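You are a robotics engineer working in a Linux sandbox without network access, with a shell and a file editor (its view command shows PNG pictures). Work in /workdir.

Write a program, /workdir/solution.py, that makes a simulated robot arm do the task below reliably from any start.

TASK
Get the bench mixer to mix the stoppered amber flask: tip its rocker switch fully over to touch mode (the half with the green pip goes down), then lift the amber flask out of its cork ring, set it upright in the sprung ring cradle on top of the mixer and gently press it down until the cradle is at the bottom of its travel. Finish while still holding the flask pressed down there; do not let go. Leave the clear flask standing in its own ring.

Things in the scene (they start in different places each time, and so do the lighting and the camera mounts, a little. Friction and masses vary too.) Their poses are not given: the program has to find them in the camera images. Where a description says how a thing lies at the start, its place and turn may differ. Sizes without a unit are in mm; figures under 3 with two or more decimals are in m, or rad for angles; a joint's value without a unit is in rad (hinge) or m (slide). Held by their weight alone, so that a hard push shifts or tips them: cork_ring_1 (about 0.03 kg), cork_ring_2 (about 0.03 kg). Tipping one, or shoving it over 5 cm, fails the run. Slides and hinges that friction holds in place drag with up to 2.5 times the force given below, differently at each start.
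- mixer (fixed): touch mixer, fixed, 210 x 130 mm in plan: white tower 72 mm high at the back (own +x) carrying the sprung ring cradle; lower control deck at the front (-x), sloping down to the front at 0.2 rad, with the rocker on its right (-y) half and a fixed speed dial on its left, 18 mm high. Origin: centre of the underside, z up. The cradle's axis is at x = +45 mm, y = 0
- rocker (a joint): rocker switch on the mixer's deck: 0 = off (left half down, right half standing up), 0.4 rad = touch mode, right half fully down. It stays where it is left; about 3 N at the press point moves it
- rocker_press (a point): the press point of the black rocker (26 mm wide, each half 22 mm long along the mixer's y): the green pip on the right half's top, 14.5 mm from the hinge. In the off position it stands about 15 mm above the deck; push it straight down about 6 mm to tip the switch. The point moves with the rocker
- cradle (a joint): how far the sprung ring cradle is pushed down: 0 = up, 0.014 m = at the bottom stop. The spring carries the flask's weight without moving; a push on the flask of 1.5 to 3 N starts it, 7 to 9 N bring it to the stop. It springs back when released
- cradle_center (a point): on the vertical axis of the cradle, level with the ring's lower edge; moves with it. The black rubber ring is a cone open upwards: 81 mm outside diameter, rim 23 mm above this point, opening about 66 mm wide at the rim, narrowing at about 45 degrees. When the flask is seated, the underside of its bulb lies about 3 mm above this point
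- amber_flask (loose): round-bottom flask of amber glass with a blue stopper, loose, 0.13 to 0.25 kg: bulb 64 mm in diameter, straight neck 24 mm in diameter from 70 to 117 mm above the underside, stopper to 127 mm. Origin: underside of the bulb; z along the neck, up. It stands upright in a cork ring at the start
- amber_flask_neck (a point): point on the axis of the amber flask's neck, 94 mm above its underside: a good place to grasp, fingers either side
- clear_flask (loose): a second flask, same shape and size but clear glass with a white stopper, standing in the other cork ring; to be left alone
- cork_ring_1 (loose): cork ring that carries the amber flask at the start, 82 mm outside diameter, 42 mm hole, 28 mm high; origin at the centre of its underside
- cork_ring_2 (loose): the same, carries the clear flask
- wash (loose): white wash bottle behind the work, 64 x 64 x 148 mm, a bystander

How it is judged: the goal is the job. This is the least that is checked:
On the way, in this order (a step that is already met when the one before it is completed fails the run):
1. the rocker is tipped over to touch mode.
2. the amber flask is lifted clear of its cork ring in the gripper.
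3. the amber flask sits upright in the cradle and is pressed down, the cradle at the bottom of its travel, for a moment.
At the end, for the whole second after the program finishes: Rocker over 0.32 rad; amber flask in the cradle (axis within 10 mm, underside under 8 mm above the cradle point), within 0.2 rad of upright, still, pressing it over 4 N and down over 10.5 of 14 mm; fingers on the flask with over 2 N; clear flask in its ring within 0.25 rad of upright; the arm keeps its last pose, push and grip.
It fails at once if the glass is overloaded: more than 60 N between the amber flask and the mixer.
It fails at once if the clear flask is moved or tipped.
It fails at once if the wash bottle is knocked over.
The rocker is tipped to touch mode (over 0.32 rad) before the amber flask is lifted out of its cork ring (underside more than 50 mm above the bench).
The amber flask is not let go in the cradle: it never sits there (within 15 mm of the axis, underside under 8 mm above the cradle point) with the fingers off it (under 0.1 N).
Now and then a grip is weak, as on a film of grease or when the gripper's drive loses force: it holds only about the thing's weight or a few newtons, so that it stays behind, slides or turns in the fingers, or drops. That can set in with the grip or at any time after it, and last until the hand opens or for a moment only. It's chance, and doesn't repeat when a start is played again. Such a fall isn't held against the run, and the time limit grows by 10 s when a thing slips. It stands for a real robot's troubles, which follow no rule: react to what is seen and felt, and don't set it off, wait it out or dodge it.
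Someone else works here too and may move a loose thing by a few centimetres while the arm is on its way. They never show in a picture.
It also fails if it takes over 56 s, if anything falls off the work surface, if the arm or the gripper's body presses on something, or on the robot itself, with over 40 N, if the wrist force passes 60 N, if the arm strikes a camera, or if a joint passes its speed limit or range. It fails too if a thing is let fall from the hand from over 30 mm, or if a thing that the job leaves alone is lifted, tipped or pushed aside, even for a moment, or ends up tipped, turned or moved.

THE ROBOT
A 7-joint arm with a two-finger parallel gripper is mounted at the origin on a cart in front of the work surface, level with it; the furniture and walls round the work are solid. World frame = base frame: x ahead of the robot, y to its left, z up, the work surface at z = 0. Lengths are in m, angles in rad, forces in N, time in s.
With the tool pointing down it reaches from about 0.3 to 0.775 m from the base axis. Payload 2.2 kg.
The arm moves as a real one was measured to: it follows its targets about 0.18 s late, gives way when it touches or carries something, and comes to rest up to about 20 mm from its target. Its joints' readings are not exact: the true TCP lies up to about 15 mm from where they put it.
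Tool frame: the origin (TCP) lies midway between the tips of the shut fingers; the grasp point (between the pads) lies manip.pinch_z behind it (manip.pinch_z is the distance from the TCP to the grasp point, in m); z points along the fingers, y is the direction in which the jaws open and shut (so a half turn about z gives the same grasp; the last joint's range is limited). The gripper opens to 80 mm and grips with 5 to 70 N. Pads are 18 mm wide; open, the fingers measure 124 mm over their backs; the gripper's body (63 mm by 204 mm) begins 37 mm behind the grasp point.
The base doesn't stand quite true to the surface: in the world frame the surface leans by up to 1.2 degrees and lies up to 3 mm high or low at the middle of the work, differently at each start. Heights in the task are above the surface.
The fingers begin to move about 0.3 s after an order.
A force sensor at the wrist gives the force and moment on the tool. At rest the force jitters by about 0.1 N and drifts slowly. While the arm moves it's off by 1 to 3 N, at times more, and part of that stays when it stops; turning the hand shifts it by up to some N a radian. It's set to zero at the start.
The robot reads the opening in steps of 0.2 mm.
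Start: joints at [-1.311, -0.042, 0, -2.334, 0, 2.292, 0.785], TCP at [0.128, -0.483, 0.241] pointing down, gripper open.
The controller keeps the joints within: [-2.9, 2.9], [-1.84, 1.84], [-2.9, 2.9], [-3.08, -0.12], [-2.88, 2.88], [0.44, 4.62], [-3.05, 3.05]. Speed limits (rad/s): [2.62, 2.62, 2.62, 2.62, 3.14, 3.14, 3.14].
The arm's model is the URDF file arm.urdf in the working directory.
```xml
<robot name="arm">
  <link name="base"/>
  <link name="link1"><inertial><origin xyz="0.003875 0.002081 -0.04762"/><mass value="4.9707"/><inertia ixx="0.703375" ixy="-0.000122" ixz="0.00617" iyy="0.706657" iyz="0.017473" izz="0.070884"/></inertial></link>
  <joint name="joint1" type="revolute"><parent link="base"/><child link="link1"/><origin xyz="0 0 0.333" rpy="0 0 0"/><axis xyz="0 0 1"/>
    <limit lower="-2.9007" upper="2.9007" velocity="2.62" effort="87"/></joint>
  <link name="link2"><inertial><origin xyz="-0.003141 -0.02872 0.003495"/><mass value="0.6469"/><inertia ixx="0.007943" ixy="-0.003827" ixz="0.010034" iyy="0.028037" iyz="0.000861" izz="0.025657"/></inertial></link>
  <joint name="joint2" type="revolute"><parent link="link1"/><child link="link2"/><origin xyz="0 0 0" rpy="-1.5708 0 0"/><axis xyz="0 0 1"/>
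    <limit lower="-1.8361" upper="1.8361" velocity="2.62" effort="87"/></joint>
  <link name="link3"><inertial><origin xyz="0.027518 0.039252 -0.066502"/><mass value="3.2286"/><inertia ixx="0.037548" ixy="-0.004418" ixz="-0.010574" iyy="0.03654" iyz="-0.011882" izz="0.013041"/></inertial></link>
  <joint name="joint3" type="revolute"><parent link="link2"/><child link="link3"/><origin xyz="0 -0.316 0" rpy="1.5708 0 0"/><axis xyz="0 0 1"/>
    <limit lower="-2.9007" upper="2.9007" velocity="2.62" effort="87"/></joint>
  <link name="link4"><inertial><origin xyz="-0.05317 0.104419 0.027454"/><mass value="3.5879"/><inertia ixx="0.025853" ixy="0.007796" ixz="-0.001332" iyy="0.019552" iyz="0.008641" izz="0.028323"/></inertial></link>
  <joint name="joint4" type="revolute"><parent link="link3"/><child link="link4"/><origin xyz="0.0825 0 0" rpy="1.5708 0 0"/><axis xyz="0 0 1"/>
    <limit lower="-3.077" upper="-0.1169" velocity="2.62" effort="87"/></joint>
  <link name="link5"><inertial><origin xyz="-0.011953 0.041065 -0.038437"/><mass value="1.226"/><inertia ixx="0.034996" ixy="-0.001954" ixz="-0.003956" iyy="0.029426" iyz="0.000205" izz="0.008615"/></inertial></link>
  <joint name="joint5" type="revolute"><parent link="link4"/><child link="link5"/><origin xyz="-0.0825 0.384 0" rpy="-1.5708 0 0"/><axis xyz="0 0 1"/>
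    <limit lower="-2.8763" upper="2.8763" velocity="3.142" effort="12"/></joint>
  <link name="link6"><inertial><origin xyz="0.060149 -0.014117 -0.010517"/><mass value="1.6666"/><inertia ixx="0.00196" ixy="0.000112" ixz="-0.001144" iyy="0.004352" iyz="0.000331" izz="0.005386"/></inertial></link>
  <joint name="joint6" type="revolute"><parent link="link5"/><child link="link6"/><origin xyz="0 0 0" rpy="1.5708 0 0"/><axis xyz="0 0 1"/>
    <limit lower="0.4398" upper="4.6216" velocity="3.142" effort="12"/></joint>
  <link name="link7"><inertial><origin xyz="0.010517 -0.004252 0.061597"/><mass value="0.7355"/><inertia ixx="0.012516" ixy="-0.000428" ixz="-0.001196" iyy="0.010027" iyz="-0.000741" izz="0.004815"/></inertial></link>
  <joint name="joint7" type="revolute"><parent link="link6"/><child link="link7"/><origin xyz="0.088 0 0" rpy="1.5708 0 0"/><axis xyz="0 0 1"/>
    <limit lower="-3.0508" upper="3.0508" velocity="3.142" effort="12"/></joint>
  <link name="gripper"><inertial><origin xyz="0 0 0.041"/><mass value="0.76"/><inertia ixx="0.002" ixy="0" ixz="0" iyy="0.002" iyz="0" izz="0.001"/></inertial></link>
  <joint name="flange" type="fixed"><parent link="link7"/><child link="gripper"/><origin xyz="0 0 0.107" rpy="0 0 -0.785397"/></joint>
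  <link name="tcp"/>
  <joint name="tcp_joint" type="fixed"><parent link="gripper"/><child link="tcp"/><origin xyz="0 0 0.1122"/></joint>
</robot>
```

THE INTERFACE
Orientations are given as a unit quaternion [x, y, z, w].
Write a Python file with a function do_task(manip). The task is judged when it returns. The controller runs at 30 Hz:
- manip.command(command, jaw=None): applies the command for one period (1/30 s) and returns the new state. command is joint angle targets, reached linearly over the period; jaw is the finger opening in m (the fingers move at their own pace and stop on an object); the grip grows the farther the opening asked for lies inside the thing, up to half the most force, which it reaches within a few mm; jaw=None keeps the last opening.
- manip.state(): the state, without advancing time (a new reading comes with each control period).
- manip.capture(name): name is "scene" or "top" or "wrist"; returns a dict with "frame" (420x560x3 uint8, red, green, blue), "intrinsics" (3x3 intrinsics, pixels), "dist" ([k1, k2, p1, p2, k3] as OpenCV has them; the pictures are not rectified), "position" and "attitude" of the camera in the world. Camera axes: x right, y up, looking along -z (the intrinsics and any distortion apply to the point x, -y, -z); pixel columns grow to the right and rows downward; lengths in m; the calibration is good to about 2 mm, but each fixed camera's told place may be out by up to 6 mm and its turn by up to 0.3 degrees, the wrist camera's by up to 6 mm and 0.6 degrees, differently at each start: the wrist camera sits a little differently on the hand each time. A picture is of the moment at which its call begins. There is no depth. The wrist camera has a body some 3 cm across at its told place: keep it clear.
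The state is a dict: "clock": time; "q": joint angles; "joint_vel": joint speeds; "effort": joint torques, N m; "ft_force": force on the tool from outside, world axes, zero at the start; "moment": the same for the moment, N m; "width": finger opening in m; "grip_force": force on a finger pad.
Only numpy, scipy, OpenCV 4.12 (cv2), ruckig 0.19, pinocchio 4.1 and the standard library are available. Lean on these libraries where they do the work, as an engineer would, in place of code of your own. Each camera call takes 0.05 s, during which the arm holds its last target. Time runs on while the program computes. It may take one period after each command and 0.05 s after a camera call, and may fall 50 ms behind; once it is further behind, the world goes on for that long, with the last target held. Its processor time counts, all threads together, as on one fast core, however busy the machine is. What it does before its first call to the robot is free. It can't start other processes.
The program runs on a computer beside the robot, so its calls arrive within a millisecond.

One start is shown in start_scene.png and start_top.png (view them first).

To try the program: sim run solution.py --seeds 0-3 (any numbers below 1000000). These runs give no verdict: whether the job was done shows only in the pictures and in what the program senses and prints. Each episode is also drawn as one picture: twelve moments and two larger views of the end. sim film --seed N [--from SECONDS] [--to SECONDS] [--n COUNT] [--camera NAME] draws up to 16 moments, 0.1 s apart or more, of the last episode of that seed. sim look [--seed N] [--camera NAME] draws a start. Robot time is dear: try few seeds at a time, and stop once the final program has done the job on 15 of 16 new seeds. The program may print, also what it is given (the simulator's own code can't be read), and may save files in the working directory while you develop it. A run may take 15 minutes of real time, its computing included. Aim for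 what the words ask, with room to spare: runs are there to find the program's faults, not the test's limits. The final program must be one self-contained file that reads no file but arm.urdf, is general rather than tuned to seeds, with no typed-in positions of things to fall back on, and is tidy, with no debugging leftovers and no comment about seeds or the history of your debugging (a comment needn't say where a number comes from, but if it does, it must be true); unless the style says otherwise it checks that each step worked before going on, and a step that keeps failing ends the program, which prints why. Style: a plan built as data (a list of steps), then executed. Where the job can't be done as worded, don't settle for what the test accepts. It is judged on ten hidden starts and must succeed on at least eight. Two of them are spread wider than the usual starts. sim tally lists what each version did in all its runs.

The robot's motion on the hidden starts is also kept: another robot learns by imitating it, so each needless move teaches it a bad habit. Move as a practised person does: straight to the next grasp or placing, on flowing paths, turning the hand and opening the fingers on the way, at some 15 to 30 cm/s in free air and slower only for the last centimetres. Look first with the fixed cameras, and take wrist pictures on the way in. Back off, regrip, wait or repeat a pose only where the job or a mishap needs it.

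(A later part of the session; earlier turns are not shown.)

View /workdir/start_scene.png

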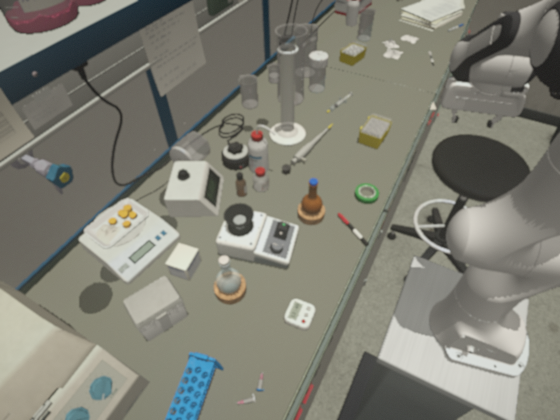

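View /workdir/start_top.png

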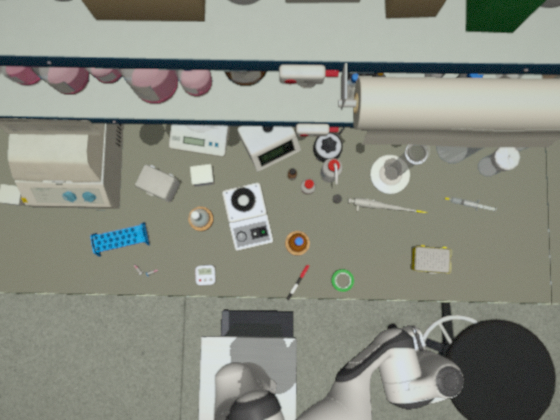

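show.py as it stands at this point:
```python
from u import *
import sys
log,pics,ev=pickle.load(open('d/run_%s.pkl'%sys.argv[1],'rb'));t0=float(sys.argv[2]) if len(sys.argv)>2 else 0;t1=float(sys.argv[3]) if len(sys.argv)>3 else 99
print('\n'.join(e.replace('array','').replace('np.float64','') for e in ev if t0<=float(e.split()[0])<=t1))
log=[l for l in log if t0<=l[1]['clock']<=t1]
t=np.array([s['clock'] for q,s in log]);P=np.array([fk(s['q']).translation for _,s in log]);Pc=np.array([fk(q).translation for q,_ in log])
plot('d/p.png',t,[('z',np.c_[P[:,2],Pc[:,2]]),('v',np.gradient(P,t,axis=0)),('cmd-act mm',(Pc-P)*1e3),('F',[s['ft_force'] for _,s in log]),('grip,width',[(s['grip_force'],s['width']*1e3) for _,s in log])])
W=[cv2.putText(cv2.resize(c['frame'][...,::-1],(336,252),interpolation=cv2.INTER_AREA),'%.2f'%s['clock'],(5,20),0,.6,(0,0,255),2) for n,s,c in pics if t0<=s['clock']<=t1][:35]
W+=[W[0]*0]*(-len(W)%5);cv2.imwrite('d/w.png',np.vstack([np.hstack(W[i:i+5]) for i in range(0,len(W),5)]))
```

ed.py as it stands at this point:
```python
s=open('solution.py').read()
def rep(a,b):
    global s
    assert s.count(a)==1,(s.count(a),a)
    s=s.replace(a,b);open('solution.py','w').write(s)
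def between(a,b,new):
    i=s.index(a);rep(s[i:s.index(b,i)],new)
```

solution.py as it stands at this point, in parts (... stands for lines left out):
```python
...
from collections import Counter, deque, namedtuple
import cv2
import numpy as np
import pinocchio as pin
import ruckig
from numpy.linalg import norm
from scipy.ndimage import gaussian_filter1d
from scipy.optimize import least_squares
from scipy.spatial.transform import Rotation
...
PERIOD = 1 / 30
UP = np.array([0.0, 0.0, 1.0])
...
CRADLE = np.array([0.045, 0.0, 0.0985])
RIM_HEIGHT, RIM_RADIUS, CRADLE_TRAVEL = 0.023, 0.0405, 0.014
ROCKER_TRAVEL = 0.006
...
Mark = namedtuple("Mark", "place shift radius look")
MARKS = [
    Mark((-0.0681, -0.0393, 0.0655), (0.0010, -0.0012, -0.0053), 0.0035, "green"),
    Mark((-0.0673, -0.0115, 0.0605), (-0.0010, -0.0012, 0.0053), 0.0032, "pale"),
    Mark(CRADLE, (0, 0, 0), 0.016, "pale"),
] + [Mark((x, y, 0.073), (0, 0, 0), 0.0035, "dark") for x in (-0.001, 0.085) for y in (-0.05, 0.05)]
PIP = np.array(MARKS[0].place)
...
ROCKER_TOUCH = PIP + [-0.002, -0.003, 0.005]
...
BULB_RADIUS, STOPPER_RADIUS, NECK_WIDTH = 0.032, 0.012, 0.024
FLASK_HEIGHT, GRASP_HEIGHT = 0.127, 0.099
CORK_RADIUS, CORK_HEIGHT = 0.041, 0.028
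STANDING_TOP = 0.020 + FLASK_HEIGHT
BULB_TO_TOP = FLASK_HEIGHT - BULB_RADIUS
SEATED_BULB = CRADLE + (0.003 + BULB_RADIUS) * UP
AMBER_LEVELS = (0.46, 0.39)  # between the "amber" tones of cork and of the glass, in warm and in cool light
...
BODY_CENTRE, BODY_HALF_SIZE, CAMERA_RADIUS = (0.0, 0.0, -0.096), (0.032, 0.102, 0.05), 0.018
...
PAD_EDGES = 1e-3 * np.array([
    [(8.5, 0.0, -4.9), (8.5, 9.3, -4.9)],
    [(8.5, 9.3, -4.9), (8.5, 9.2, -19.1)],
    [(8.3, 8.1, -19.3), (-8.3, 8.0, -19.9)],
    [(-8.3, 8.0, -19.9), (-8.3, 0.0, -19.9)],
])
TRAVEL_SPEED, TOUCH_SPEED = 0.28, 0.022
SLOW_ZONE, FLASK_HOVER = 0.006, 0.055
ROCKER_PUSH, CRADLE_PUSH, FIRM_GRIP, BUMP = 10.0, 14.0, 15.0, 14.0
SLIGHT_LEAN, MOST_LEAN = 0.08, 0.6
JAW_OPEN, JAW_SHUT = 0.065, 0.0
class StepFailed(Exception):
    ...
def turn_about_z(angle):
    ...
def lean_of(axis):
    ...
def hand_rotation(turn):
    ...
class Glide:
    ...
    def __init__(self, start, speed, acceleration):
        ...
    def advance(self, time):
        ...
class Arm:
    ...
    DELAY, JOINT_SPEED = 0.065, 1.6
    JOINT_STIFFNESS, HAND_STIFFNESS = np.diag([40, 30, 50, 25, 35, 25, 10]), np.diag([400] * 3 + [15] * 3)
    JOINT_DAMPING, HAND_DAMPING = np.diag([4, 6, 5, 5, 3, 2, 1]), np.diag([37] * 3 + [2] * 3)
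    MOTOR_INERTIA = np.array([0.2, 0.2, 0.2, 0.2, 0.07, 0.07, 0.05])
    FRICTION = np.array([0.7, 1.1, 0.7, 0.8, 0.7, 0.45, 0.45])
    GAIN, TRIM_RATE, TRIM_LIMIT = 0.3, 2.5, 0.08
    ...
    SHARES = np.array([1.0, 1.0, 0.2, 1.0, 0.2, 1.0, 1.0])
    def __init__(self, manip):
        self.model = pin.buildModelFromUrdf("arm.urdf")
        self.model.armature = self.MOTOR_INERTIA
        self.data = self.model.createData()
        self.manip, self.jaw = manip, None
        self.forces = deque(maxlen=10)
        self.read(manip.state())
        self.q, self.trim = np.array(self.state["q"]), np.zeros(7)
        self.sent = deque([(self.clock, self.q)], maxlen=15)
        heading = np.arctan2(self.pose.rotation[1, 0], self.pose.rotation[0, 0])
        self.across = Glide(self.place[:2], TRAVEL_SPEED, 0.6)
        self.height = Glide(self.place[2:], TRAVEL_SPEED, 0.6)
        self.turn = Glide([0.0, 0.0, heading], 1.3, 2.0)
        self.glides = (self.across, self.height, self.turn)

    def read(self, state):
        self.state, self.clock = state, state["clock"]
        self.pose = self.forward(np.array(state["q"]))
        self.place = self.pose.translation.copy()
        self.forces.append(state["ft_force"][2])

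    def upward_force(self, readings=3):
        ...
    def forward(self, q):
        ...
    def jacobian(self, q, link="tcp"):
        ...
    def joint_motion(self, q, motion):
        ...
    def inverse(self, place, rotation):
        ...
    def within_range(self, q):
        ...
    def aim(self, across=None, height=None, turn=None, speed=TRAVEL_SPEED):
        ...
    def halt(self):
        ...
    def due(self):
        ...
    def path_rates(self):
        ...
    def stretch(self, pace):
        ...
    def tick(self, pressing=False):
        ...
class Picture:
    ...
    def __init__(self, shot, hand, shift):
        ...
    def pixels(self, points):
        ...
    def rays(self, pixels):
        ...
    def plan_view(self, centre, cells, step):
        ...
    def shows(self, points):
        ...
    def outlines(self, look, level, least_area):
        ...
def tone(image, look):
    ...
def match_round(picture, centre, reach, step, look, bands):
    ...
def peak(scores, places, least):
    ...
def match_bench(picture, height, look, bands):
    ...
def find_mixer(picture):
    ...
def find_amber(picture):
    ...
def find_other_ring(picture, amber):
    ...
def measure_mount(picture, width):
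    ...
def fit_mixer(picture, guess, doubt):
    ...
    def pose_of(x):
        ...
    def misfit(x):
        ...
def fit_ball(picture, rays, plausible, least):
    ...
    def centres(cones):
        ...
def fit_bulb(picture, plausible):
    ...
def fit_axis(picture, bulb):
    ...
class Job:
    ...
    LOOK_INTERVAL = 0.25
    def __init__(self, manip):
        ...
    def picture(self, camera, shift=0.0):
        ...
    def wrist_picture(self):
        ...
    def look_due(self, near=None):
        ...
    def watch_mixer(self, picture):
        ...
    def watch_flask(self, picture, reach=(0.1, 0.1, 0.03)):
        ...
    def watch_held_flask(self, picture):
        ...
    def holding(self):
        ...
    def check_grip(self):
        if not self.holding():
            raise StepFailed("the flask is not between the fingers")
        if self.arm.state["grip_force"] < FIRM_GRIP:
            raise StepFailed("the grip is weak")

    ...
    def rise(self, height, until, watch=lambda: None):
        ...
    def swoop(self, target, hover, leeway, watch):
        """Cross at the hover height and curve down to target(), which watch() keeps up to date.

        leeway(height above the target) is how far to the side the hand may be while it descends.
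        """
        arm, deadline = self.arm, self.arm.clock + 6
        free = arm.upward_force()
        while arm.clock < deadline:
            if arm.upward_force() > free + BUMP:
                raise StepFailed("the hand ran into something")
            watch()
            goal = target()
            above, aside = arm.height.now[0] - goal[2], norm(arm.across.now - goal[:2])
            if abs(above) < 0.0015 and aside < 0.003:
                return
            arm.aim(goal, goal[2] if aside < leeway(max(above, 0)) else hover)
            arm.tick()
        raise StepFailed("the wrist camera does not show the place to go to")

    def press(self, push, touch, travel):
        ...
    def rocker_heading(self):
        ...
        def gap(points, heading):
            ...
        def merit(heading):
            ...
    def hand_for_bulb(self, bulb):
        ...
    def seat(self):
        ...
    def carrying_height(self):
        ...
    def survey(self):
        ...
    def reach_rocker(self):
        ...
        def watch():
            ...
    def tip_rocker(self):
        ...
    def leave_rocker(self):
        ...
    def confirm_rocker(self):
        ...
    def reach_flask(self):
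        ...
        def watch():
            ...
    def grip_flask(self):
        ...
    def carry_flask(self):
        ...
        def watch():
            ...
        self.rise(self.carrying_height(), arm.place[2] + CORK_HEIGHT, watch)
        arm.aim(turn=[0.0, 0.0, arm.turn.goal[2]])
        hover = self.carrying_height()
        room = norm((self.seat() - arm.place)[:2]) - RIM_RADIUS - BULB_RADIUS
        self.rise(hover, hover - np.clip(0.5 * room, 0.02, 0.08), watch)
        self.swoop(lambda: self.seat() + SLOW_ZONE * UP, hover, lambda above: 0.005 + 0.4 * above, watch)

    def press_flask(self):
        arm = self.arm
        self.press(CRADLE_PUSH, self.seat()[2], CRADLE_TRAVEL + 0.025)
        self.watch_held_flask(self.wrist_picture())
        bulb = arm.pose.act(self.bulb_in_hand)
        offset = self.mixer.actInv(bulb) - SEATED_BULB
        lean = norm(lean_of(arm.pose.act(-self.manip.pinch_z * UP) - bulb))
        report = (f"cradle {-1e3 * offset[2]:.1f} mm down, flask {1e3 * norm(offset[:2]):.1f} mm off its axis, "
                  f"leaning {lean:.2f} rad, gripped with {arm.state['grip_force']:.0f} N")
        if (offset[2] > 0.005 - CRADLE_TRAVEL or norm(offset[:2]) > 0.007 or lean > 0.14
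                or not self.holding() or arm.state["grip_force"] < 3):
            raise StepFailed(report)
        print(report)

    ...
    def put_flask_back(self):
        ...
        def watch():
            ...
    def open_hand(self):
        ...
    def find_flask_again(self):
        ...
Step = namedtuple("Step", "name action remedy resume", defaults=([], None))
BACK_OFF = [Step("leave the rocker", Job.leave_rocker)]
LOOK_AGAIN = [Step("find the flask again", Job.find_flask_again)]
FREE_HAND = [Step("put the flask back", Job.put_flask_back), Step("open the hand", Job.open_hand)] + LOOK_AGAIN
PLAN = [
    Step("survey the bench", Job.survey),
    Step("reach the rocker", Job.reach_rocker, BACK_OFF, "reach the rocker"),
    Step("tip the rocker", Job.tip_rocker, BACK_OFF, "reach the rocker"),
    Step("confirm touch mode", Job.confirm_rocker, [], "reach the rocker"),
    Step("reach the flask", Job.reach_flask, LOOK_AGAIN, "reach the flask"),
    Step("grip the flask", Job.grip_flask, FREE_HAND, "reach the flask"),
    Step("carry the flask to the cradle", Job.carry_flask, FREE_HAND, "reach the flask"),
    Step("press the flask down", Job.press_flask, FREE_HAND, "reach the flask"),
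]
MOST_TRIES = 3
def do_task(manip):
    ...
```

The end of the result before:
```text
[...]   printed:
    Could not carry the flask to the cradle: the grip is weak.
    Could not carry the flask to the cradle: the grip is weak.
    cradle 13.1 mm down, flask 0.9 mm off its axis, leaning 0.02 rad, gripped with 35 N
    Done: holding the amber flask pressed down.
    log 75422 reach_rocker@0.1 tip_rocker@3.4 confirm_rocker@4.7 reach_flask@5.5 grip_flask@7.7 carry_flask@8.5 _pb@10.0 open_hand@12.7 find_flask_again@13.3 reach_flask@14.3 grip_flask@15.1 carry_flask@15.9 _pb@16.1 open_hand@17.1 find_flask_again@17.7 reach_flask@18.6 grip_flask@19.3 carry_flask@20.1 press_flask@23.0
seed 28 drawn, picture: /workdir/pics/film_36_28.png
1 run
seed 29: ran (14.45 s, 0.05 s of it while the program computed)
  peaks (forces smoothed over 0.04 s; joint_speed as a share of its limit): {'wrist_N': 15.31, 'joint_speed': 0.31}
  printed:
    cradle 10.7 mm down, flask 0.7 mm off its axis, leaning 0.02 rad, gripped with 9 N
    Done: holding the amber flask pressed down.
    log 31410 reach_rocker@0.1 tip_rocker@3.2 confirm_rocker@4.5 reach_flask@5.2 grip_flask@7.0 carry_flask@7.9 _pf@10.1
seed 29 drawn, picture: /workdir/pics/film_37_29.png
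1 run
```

```bash
cd /workdir; python3 show.py 31410 9 14 | tail -8; cp d/p.png d/p1.png; python3 show.py 75422 12.5 21; python3 -c "
import cv2,numpy as np
a=cv2.imread('d/p1.png');cv2.imwrite('d/p.png',np.vstack([cv2.imread('d/p.png'),a[:220],a[660:880]]))"
```

View /workdir/d/w.png

View /workdir/d/p.png

View /workdir/pics/film_35_27.png

```text
9.53 fit_mixer (([ 0.4332, -0.0461,  0.0718]), ([ 0.5503, -0.024 ,  0.1067]), ([-0.0073, -0.0188, -0.1512]), None) 6ms
9.82 fit_bulb [ 0.5481 -0.0246  0.1886] 5ms
9.82 fit_mixer (([ 0.4323, -0.0449,  0.0705]), ([ 0.5496, -0.0231,  0.1049]), ([-0.0084, -0.0141, -0.1543]), None) 5ms
10.10 fit_bulb [ 0.551  -0.0242  0.1557] 5ms
10.10 fit_mixer (([ 0.4319, -0.0441,  0.0701]), ([ 0.5493, -0.0222,  0.1044]), ([-0.0103, -0.014 , -0.1537]), None) 4ms
10.13 == _pf [ 0.5518 -0.0233  0.2026] [ 0.      0.     -0.2416]
12.05 fit_bulb [ 0.5495 -0.0219  0.1287] 4ms
12.05 end
12.50 fit_bulb [ 0.4712 -0.383   0.0953] 3ms
12.70 == open_hand [ 0.4594 -0.3987  0.1138] [ 0.3    -0.25   -0.3148]
13.33 == find_flask_again [ 0.4588 -0.3987  0.1116] [ 0.3    -0.25   -0.3148]
14.28 fit_bulb [ 0.4678 -0.384   0.0557] 4ms
14.28 == reach_flask [ 0.4569 -0.3948  0.2084] [ 0.2415 -0.3469 -0.3148]
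14.57 fit_bulb [ 0.4678 -0.3838  0.0556] 4ms
14.85 fit_bulb [ 0.4681 -0.3821  0.0566] 7ms
15.08 == grip_flask [ 0.4499 -0.396   0.1102] [ 0.2415 -0.3469 -0.3148]
15.90 fit_bulb [ 0.4681 -0.3814  0.0568] 3ms
15.90 == carry_flask [ 0.4492 -0.3961  0.1072] [ 0.2415 -0.3469 -0.3148]
16.07 == _pb [ 0.4494 -0.3963  0.1091] [ 0.3    -0.25   -0.3148]
16.15 fit_bulb [ 0.4672 -0.3834  0.0574] 5ms
16.43 fit_bulb [ 0.4671 -0.3801  0.0871] 3ms
16.72 fit_bulb [ 0.4654 -0.3797  0.1013] 4ms
17.00 fit_bulb [ 0.4636 -0.3802  0.0729] 5ms
17.07 == open_hand [ 0.4529 -0.3986  0.1172] [ 0.3    -0.25   -0.3148]
17.70 == find_flask_again [ 0.4556 -0.3988  0.1136] [ 0.3    -0.25   -0.3148]
18.58 fit_bulb [ 0.4667 -0.3846  0.0556] 4ms
18.58 == reach_flask [ 0.4582 -0.3989  0.1971] [ 0.3121 -0.2254 -0.3148]
18.87 fit_bulb [ 0.4667 -0.3843  0.0554] 3ms
19.15 fit_bulb [ 0.4668 -0.3834  0.057 ] 4ms
19.32 == grip_flask [ 0.4545 -0.4027  0.1142] [ 0.3121 -0.2254 -0.3148]
20.13 fit_bulb [ 0.4668 -0.3828  0.057 ] 5ms
20.13 == carry_flask [ 0.4551 -0.4013  0.1089] [ 0.3121 -0.2254 -0.3148]
20.42 fit_bulb [ 0.4667 -0.3825  0.0612] 3ms
20.42 fit_mixer None 0ms
20.70 fit_bulb [ 0.4676 -0.3797  0.1065] 5ms
20.70 fit_mixer None 0ms
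20.98 fit_bulb [ 0.4649 -0.3764  0.1711] 3ms
20.98 fit_mixer None 1ms
```

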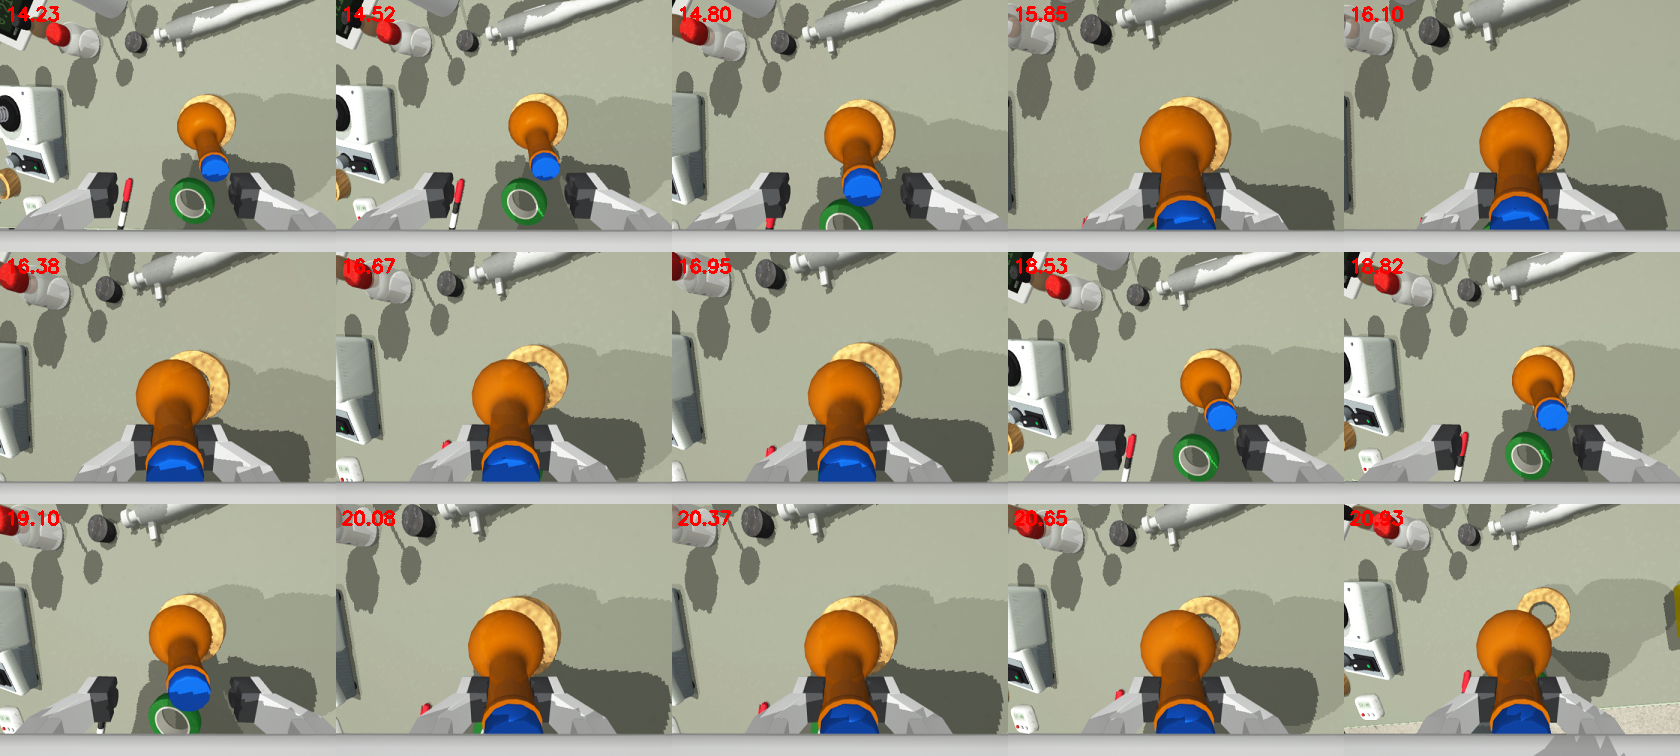

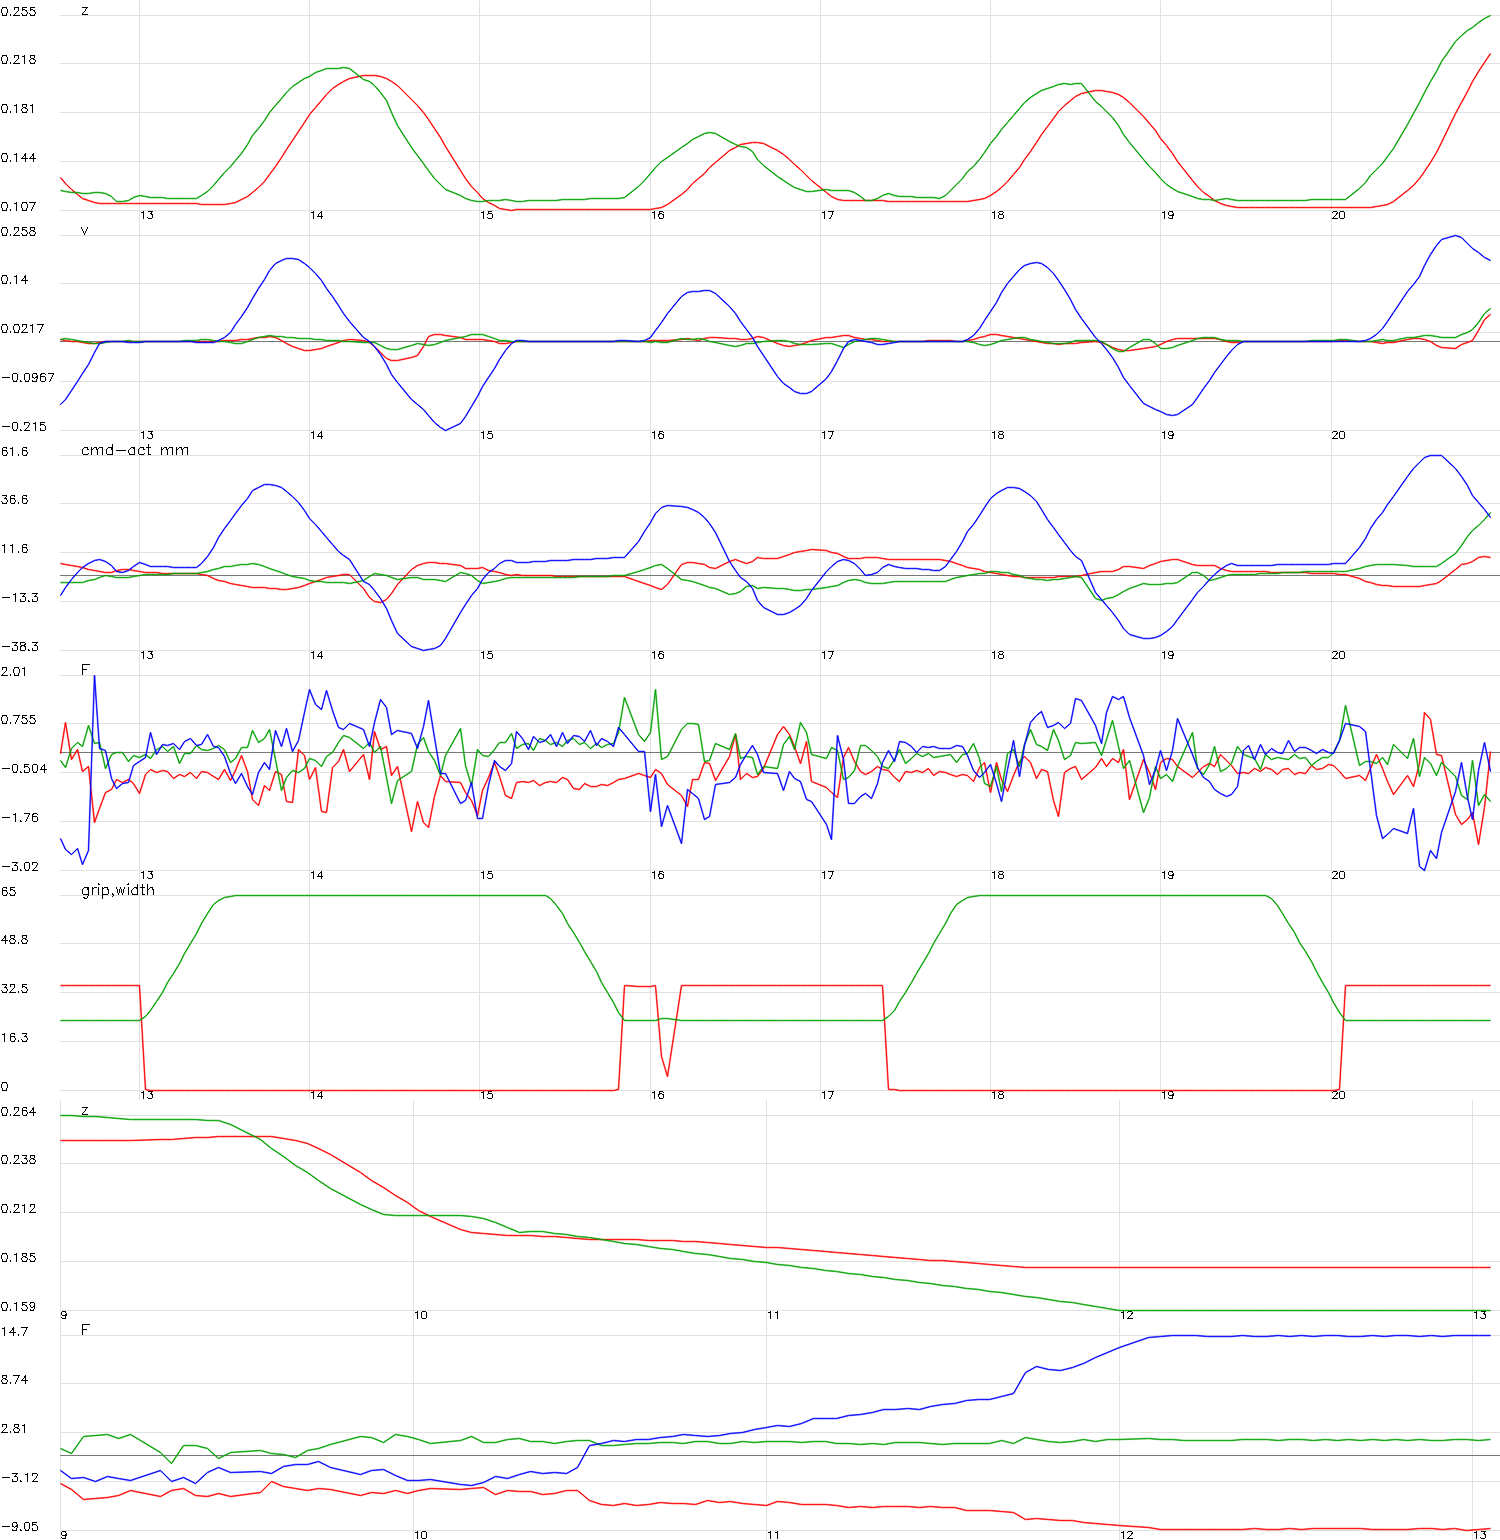

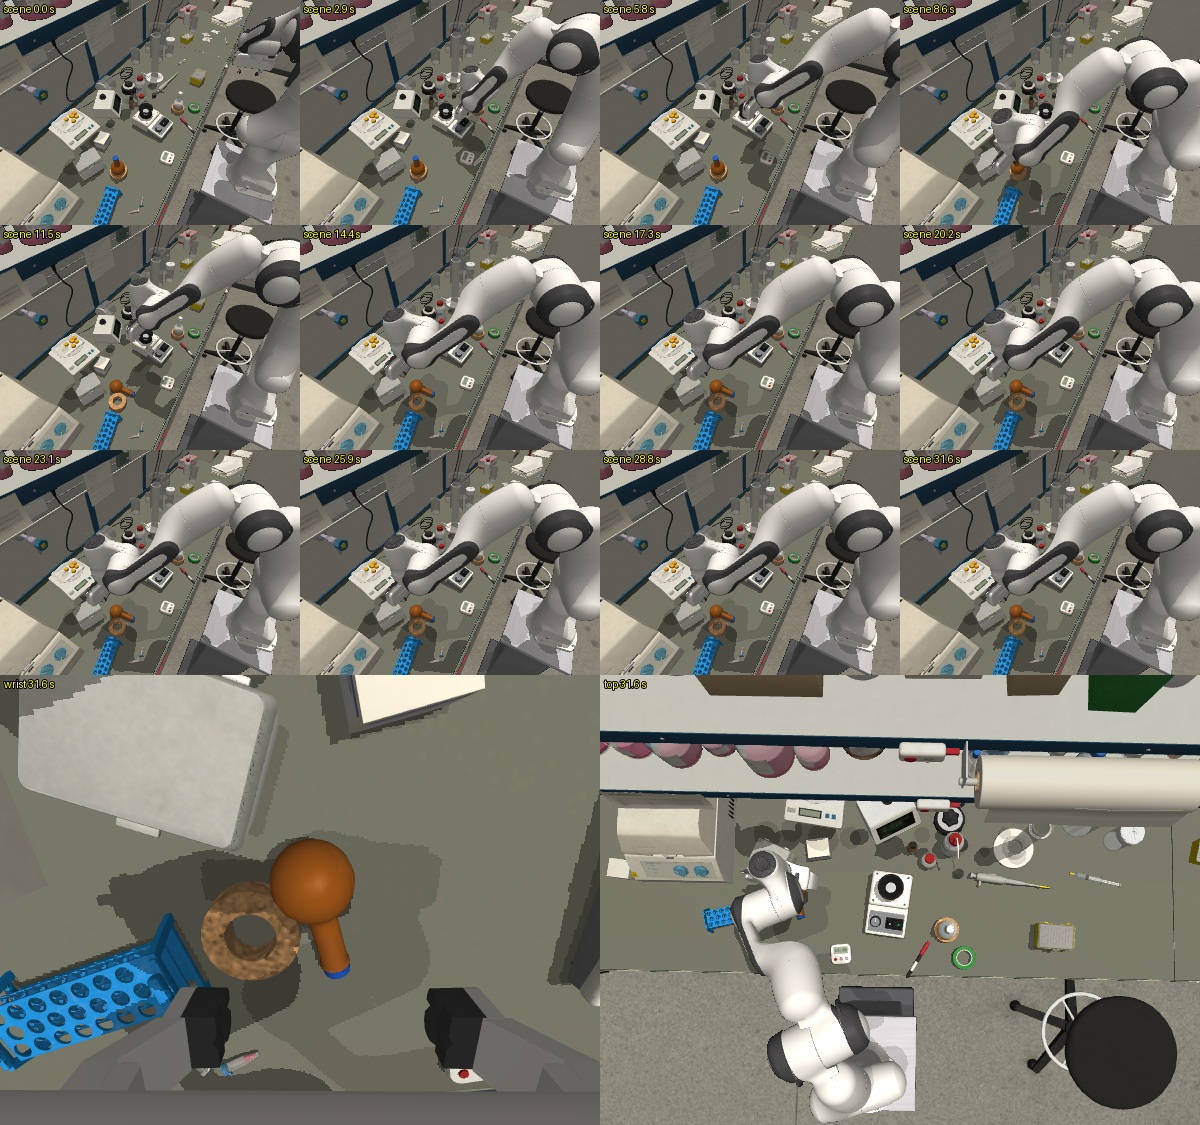

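```bash
cd /workdir; python3 - <<'E'
from ed import *
rep('self.forces = deque(maxlen=10)','self.forces, self.grips = deque(maxlen=10), deque(maxlen=10)')
rep('''        self.forces.append(state["ft_force"][2])
''','''        self.forces.append(state["ft_force"][2])
        self.grips.append(state["grip_force"])
''')
rep('if self.arm.state["grip_force"] < FIRM_GRIP','if max(self.arm.grips) < FIRM_GRIP')
rep('offset[2] > 0.005 - CRADLE_TRAVEL','offset[2] > -CRADLE_TRAVEL / 2')
rep('''        report = (f"cradle {-1e3 * offset[2]:.1f} mm down, flask {1e3 * norm(offset[:2]):.1f} mm off its axis, "
                  f"leaning''','''        report = (f"at the stop the flask is seen {-1e3 * offset[2]:.0f} mm down, "
                  f"{1e3 * norm(offset[:2]):.1f} mm off the axis, "
                  f"leaning''')
rep('''    def press_flask(self):
''','''    def press_flask(self):
        """The firm stop marks the end of the travel; a picture checks that it is the seated flask that met it."""
''')
rep('"the wrist camera does not show the place to go to"','"the wrist camera does not show it standing within reach"')
E
awk 'length>120{print FILENAME": "FNR}' solution.py; sed -n '1,62p;/-- the job/,$p' solution.py
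```

```text
solution.py: 201
"""Tip the mixer's rocker to touch mode, then hold the amber flask pressed down in its cradle.

The fixed cameras find things roughly. Wrist pictures taken on the way in place them in the
frame of the arm's own joint readings, so that the error of those readings drops out.
The job is the list PLAN at the end of the file; do_task executes it.
"""
from collections import Counter, deque, namedtuple

import cv2
import numpy as np
import pinocchio as pin
import ruckig
from numpy.linalg import norm
from scipy.ndimage import gaussian_filter1d
from scipy.optimize import least_squares
from scipy.spatial.transform import Rotation

cv2.setNumThreads(1)

PERIOD = 1 / 30
UP = np.array([0.0, 0.0, 1.0])

# The mixer, in its own frame.
CRADLE = np.array([0.045, 0.0, 0.0985])
RIM_HEIGHT, RIM_RADIUS, CRADLE_TRAVEL = 0.023, 0.0405, 0.014
ROCKER_TRAVEL = 0.006
# Its round marks: place with the rocker off, shift when it is tipped over, radius, look.
Mark = namedtuple("Mark", "place shift radius look")
MARKS = [
    Mark((-0.0681, -0.0393, 0.0655), (0.0010, -0.0012, -0.0053), 0.0035, "green"),
    Mark((-0.0673, -0.0115, 0.0605), (-0.0010, -0.0012, 0.0053), 0.0032, "pale"),
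    Mark(CRADLE, (0, 0, 0), 0.016, "pale"),
] + [Mark((x, y, 0.073), (0, 0, 0), 0.0035, "dark") for x in (-0.001, 0.085) for y in (-0.05, 0.05)]
PIP = np.array(MARKS[0].place)
# The flat fingertips touch with their edge, so they go a little downhill of the pip and away from the hinge.
ROCKER_TOUCH = PIP + [-0.002, -0.003, 0.005]

# The flasks; heights are from the underside of the bulb.
BULB_RADIUS, STOPPER_RADIUS, NECK_WIDTH = 0.032, 0.012, 0.024
FLASK_HEIGHT, GRASP_HEIGHT = 0.127, 0.099
CORK_RADIUS, CORK_HEIGHT = 0.041, 0.028
STANDING_TOP = 0.020 + FLASK_HEIGHT
BULB_TO_TOP = FLASK_HEIGHT - BULB_RADIUS
SEATED_BULB = CRADLE + (0.003 + BULB_RADIUS) * UP
AMBER_LEVELS = (0.46, 0.39)  # between the "amber" tones of cork and of the glass, in warm and in cool light

# The gripper's body and the wrist camera, in the tool frame.
BODY_CENTRE, BODY_HALF_SIZE, CAMERA_RADIUS = (0.0, 0.0, -0.096), (0.032, 0.102, 0.05), 0.018
# The dark outline of a finger pad as the wrist camera sees it (tool frame, y from the pad's face).
PAD_EDGES = 1e-3 * np.array([
    [(8.5, 0.0, -4.9), (8.5, 9.3, -4.9)],
    [(8.5, 9.3, -4.9), (8.5, 9.2, -19.1)],
    [(8.3, 8.1, -19.3), (-8.3, 8.0, -19.9)],
    [(-8.3, 8.0, -19.9), (-8.3, 0.0, -19.9)],
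])

TRAVEL_SPEED, TOUCH_SPEED = 0.28, 0.022
SLOW_ZONE, FLASK_HOVER = 0.006, 0.055
ROCKER_PUSH, CRADLE_PUSH, FIRM_GRIP, BUMP = 10.0, 14.0, 15.0, 14.0
SLIGHT_LEAN, MOST_LEAN = 0.08, 0.6
JAW_OPEN, JAW_SHUT = 0.065, 0.0

# ---------------------------------------------------------------- the job

class Job:
    """What is known of the scene, and the steps that act on it."""

    LOOK_INTERVAL = 0.25

    def __init__(self, manip):
        self.arm, self.manip = Arm(manip), manip
        self.mount, self.camera, self.looked_at = None, None, -np.inf
        self.mixer, self.mixer_placed, self.rocker = None, False, None
        self.stopper, self.axis, self.flask_placed, self.flask_disturbed = None, UP, False, False
        self.bulb_heights = deque([STANDING_TOP - BULB_TO_TOP], maxlen=3)
        self.clear_flask = None
        self.bulb_in_hand, self.bulb_home = None, None

    # Looking

    def picture(self, camera, shift=0.0):
        picture = Picture(self.manip.capture(camera), self.arm.pose, shift)
        self.arm.read(self.manip.state())
        return picture

    def wrist_picture(self):
        self.looked_at = self.arm.clock
        return self.picture("wrist", self.arm.pose.rotation @ self.mount)

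    def look_due(self, near=None):
        close = near is None or norm((self.arm.place - near)[:2]) < 0.16
        return close and self.arm.clock - self.looked_at > self.LOOK_INTERVAL

    def watch_mixer(self, picture):
        fit = fit_mixer(picture, self.mixer, 0.003 if self.mixer_placed else 0.015)
        if fit is not None:
            self.mixer, self.rocker = fit
            self.mixer_placed = True

    def watch_flask(self, picture, reach=(0.1, 0.1, 0.03)):
        """Follow the standing flask. A marked lean is believed only after a mishap, and from a still camera."""
        expected = self.stopper - BULB_TO_TOP * self.axis
        bulb = fit_bulb(picture, lambda centres: np.all(abs(centres - expected) < reach, axis=1))
        if bulb is None:
            return
        # The distance comes from the bulb's size and is less sure than the direction.
        self.bulb_heights.append(bulb[2])
        sight = bulb - picture.origin
        bulb = picture.origin + sight * (np.median(self.bulb_heights) - picture.origin[2]) / sight[2]
        axis = fit_axis(picture, bulb)
        still = np.abs(self.arm.state["joint_vel"]).max() < 0.2
        believed = axis is not None and (still if self.flask_disturbed else norm(lean_of(axis)) < SLIGHT_LEAN)
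        if believed:
            self.axis = axis
        self.stopper = bulb + BULB_TO_TOP * self.axis
        self.flask_placed |= believed or not self.flask_disturbed

    def watch_held_flask(self, picture):
        pads = picture.hand.act(-self.manip.pinch_z * UP)
        bulb = fit_bulb(picture, lambda centres: norm(centres - pads, axis=1) < BULB_TO_TOP + 0.02)
        if bulb is not None:
            self.bulb_in_hand = picture.hand.actInv(bulb)

    def holding(self):
        return abs(self.arm.state["width"] - NECK_WIDTH) < 0.006

    def check_grip(self):
        if not self.holding():
            raise StepFailed("the flask is not between the fingers")
        if max(self.arm.grips) < FIRM_GRIP:
            raise StepFailed("the grip is weak")

    # Moving

    def rise(self, height, until, watch=lambda: None):
        """Head for height, handing over to the next move once the path has passed until."""
        self.arm.aim(height=height)
        while self.arm.height.now[0] < min(until, height - 0.001):
            watch()
            self.arm.tick()

    def swoop(self, target, hover, leeway, watch):
        """Cross at the hover height and curve down to target(), which watch() keeps up to date.

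        leeway(height above the target) is how far to the side the hand may be while it descends.
        """
        arm, deadline = self.arm, self.arm.clock + 6
        free = arm.upward_force()
        while arm.clock < deadline:
            if arm.upward_force() > free + BUMP:
                raise StepFailed("the hand ran into something")
            watch()
            goal = target()
            above, aside = arm.height.now[0] - goal[2], norm(arm.across.now - goal[:2])
            if abs(above) < 0.0015 and aside < 0.003:
                return
            arm.aim(goal, goal[2] if aside < leeway(max(above, 0)) else hover)
            arm.tick()
        raise StepFailed("the wrist camera does not show it standing within reach")

    def press(self, push, touch, travel):
        """Sink until the push meets a firm stop; contact is expected at height touch, the stop within travel."""
        arm, began = self.arm, self.arm.clock
        free, heights = arm.upward_force(6), deque(maxlen=4)
        arm.aim(height=touch - 0.1, speed=TOUCH_SPEED)
        while arm.clock < began + 5 and arm.place[2] > touch - travel:
            if arm.clock < began + 0.5 and arm.place[2] > touch + 0.003 and arm.upward_force() < free + 2:
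                free = arm.upward_force(6)
            force = arm.upward_force() - free
            heights.append(arm.place[2])
            if force > push and np.ptp(heights) < 0.0003:
                return
            if force > push + BUMP:
                break
            arm.tick(pressing=True)
        raise StepFailed("no firm stop was felt")

    def rocker_heading(self):
        """The hand's heading at the rocker that keeps body and camera clear of the cradle and the flasks."""
        facing = np.arctan2(self.mixer.rotation[1, 0], self.mixer.rotation[0, 0])
        rim = [self.mixer.act(CRADLE + turn_about_z(angle) @ [RIM_RADIUS, 0, RIM_HEIGHT])
               for angle in np.linspace(0, 2 * np.pi, 32)]
        necks = [np.r_[flask[:2], STANDING_TOP - down]
                 for flask in (self.stopper, self.clear_flask) for down in (0, 0.025, 0.05)]

        def gap(points, heading):
            local = (points - self.mixer.act(PIP - ROCKER_TRAVEL * UP)) @ hand_rotation([0.0, 0.0, heading])
            body = norm(np.maximum(abs(local - BODY_CENTRE) - BODY_HALF_SIZE, 0), axis=1)
            return min(body.min(), norm(local - self.camera, axis=1).min() - CAMERA_RADIUS)

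        def merit(heading):
            return 3 * min(gap(rim, heading), 0.015) + min(gap(necks, heading), 0.045) - 0.01 * abs(heading - facing)

        return max(facing + np.linspace(-1.0, 1.0, 21), key=merit)

    def hand_for_bulb(self, bulb):
        """Where the TCP has to be for the held flask's bulb to be centred there."""
        return bulb - hand_rotation(self.arm.turn.goal) @ self.bulb_in_hand

    def seat(self):
        """Where the TCP is when the held flask just sits in the raised cradle."""
        return self.hand_for_bulb(self.mixer.act(SEATED_BULB))

    def carrying_height(self):
        """The TCP's height at which the held flask passes over the cradle's rim and the other flask."""
        return self.hand_for_bulb(self.mixer.act((STANDING_TOP + 0.01 + BULB_RADIUS) * UP))[2]

    # The steps

    def survey(self):
        for camera in ("top", "scene"):
            picture = self.picture(camera)
            mixer, stopper = find_mixer(picture), find_amber(picture)
            clear_flask = None if stopper is None else find_other_ring(picture, stopper)
            if mixer is not None and clear_flask is not None:
                break
        else:
            raise StepFailed("the fixed cameras do not show the mixer and both flasks")
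        self.mixer, self.stopper, self.clear_flask = mixer, stopper, clear_flask
        wrist = self.picture("wrist")
        self.mount = measure_mount(wrist, min(self.arm.state["width"], 0.08))
        self.camera = wrist.hand.actInv(wrist.origin) + self.mount

    def reach_rocker(self):
        arm = self.arm

        def watch():
            pip = self.mixer.act(PIP)
            if self.look_due(pip) and arm.place[2] > pip[2] + 0.03:
                self.watch_mixer(self.wrist_picture())

        self.mixer_placed, arm.jaw = False, JAW_SHUT
        arm.aim(turn=[0.0, 0.0, self.rocker_heading()])
        self.swoop(lambda: self.mixer.act(ROCKER_TOUCH) + SLOW_ZONE * UP, max(arm.height.now[0], STANDING_TOP + 0.03),
                   lambda above: self.mixer_placed * (0.005 + 4 * above ** 2), watch)

    def tip_rocker(self):
        self.press(ROCKER_PUSH, self.mixer.act(ROCKER_TOUCH)[2], ROCKER_TRAVEL + 0.012)

    def leave_rocker(self):
        arm, pip = self.arm, self.mixer.act(PIP)
        self.rise(self.stopper[2] + FLASK_HOVER, pip[2] - ROCKER_TRAVEL)
        arm.jaw = JAW_OPEN
        while arm.place[2] < pip[2] + 0.05:
            arm.tick()

    def confirm_rocker(self):
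        self.leave_rocker()
        self.rocker, deadline = None, self.arm.clock + 1
        while self.arm.clock < deadline:
            self.watch_mixer(self.wrist_picture())
            if self.rocker is not None and self.rocker > 0.8:
                return
            for _ in range(3):
                self.arm.tick()
        raise StepFailed("the rocker is not seen to be over")

    def reach_flask(self):
        arm, depth = self.arm, FLASK_HEIGHT - GRASP_HEIGHT + self.manip.pinch_z
        # Any heading grips the round neck, so the hand turns only as far as the last joint's range asks.
        bearing = np.arctan2(self.stopper[1], self.stopper[0])
        heading = np.clip(arm.turn.goal[2], bearing - 1.8, bearing + 2.2)

        def watch():
            if self.look_due(self.stopper) and arm.place[2] > self.stopper[2] - 0.005:
                self.watch_flask(self.wrist_picture())
            lean = lean_of(self.axis)[:2]
            if norm(lean) > MOST_LEAN:
                raise StepFailed("the flask has fallen over and cannot be gripped from above")
            arm.aim(turn=np.r_[lean * (norm(lean) > SLIGHT_LEAN), heading])

        hover = self.stopper[2] + FLASK_HOVER
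        self.rise(hover, self.stopper[2] - 0.01)
        self.swoop(lambda: self.stopper - depth * self.axis, hover,
                   lambda above: self.flask_placed * (0.008 + 0.6 * max(above - depth, 0)), watch)

    def grip_flask(self):
        arm, deadline = self.arm, self.arm.clock + 1.5
        arm.jaw = JAW_SHUT
        while not (self.holding() and arm.state["grip_force"] > FIRM_GRIP) and arm.clock < deadline:
            arm.tick()
        self.bulb_in_hand = (GRASP_HEIGHT - BULB_RADIUS - self.manip.pinch_z) * UP
        self.watch_held_flask(self.wrist_picture())
        self.bulb_home = arm.pose.act(self.bulb_in_hand)
        self.check_grip()

    def carry_flask(self):
        arm, as_gripped = self.arm, self.bulb_in_hand

        def watch():
            if self.look_due():
                picture = self.wrist_picture()
                self.watch_held_flask(picture)
                self.watch_mixer(picture)
            self.check_grip()
            slip = self.bulb_in_hand - as_gripped
            # Past halfway, the cradle is the nearest support for a flask that is sliding down.
            past_halfway = norm((self.seat() - arm.place)[:2]) < norm((self.bulb_home - arm.place)[:2])
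            if norm(slip[:2] if past_halfway else slip) > 0.007:
                raise StepFailed("the flask slips in the fingers")

        self.rise(self.carrying_height(), arm.place[2] + CORK_HEIGHT, watch)
        arm.aim(turn=[0.0, 0.0, arm.turn.goal[2]])
        hover = self.carrying_height()
        room = norm((self.seat() - arm.place)[:2]) - RIM_RADIUS - BULB_RADIUS
        self.rise(hover, hover - np.clip(0.5 * room, 0.02, 0.08), watch)
        self.swoop(lambda: self.seat() + SLOW_ZONE * UP, hover, lambda above: 0.005 + 0.4 * above, watch)

    def press_flask(self):
        """The firm stop marks the end of the travel; a picture checks that it is the seated flask that met it."""
        arm = self.arm
        self.press(CRADLE_PUSH, self.seat()[2], CRADLE_TRAVEL + 0.025)
        self.watch_held_flask(self.wrist_picture())
        bulb = arm.pose.act(self.bulb_in_hand)
        offset = self.mixer.actInv(bulb) - SEATED_BULB
        lean = norm(lean_of(arm.pose.act(-self.manip.pinch_z * UP) - bulb))
        report = (f"at the stop the flask is seen {-1e3 * offset[2]:.0f} mm down, "
                  f"{1e3 * norm(offset[:2]):.1f} mm off the axis, "
                  f"leaning {lean:.2f} rad, gripped with {arm.state['grip_force']:.0f} N")
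        if (offset[2] > -CRADLE_TRAVEL / 2 or norm(offset[:2]) > 0.007 or lean > 0.14
                or not self.holding() or arm.state["grip_force"] < 3):
            raise StepFailed(report)
        print(report)

    # The steps after a mishap

    def put_flask_back(self):
        """Stand the flask, if it is still held, in its cork ring: the one place where it may be let go."""
        arm = self.arm

        def watch():
            if self.look_due():
                self.watch_held_flask(self.wrist_picture())
            if not self.holding():
                raise StepFailed("the flask has left the fingers")

        if self.holding():
            away = norm(self.hand_for_bulb(self.bulb_home)[:2] - arm.across.now) > 0.03
            hover = self.carrying_height() if away else arm.height.now[0]
            self.rise(hover, hover - 0.025)
            self.swoop(lambda: self.hand_for_bulb(self.bulb_home), hover, lambda above: 0.005 + 0.2 * above, watch)

    def open_hand(self):
        arm, deadline = self.arm, self.arm.clock + 2
        arm.jaw = JAW_OPEN
        arm.halt()
        while arm.state["width"] < JAW_OPEN - 0.015:
            if arm.clock > deadline:
                raise StepFailed("the fingers do not open")
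            arm.tick()

    def find_flask_again(self):
        self.arm.halt()
        hover = max(self.stopper[2] + FLASK_HOVER, self.arm.height.now[0])
        self.rise(hover, hover)
        self.flask_placed, self.flask_disturbed = False, True
        self.bulb_heights.clear()
        self.watch_flask(self.wrist_picture(), reach=(0.6, 0.6, 0.12))
        for camera in () if self.flask_placed else ("scene", "top"):
            stopper = find_amber(self.picture(camera))
            if stopper is not None:
                self.stopper, self.axis = stopper, UP
                break


# A step raises StepFailed if its check does not hold. Its remedy, a list of steps, then runs, and the
# plan resumes at the named step. A step without one is simply tried again.
Step = namedtuple("Step", "name action remedy resume", defaults=([], None))
BACK_OFF = [Step("leave the rocker", Job.leave_rocker)]
LOOK_AGAIN = [Step("find the flask again", Job.find_flask_again)]
FREE_HAND = [Step("put the flask back", Job.put_flask_back), Step("open the hand", Job.open_hand)] + LOOK_AGAIN
PLAN = [
    Step("survey the bench", Job.survey),
    Step("reach the rocker", Job.reach_rocker, BACK_OFF, "reach the rocker"),
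    Step("tip the rocker", Job.tip_rocker, BACK_OFF, "reach the rocker"),
    Step("confirm touch mode", Job.confirm_rocker, [], "reach the rocker"),
    Step("reach the flask", Job.reach_flask, LOOK_AGAIN, "reach the flask"),
    Step("grip the flask", Job.grip_flask, FREE_HAND, "reach the flask"),
    Step("carry the flask to the cradle", Job.carry_flask, FREE_HAND, "reach the flask"),
    Step("press the flask down", Job.press_flask, FREE_HAND, "reach the flask"),
]
MOST_TRIES = 3


def do_task(manip):
    job, failures, steps = Job(manip), Counter(), list(PLAN)
    while steps:
        step = steps[0]
        try:
            step.action(job)
            steps.pop(0)
        except StepFailed as reason:
            print(f"Could not {step.name}: {reason}.")
            failures[step.name] += 1
            if failures[step.name] == MOST_TRIES:
                print(f"Giving up after {MOST_TRIES} tries.")
                return
            if step.resume:
                steps = step.remedy + PLAN[[planned.name for planned in PLAN].index(step.resume):]
    print("Done: holding the amber flask pressed down.")
```

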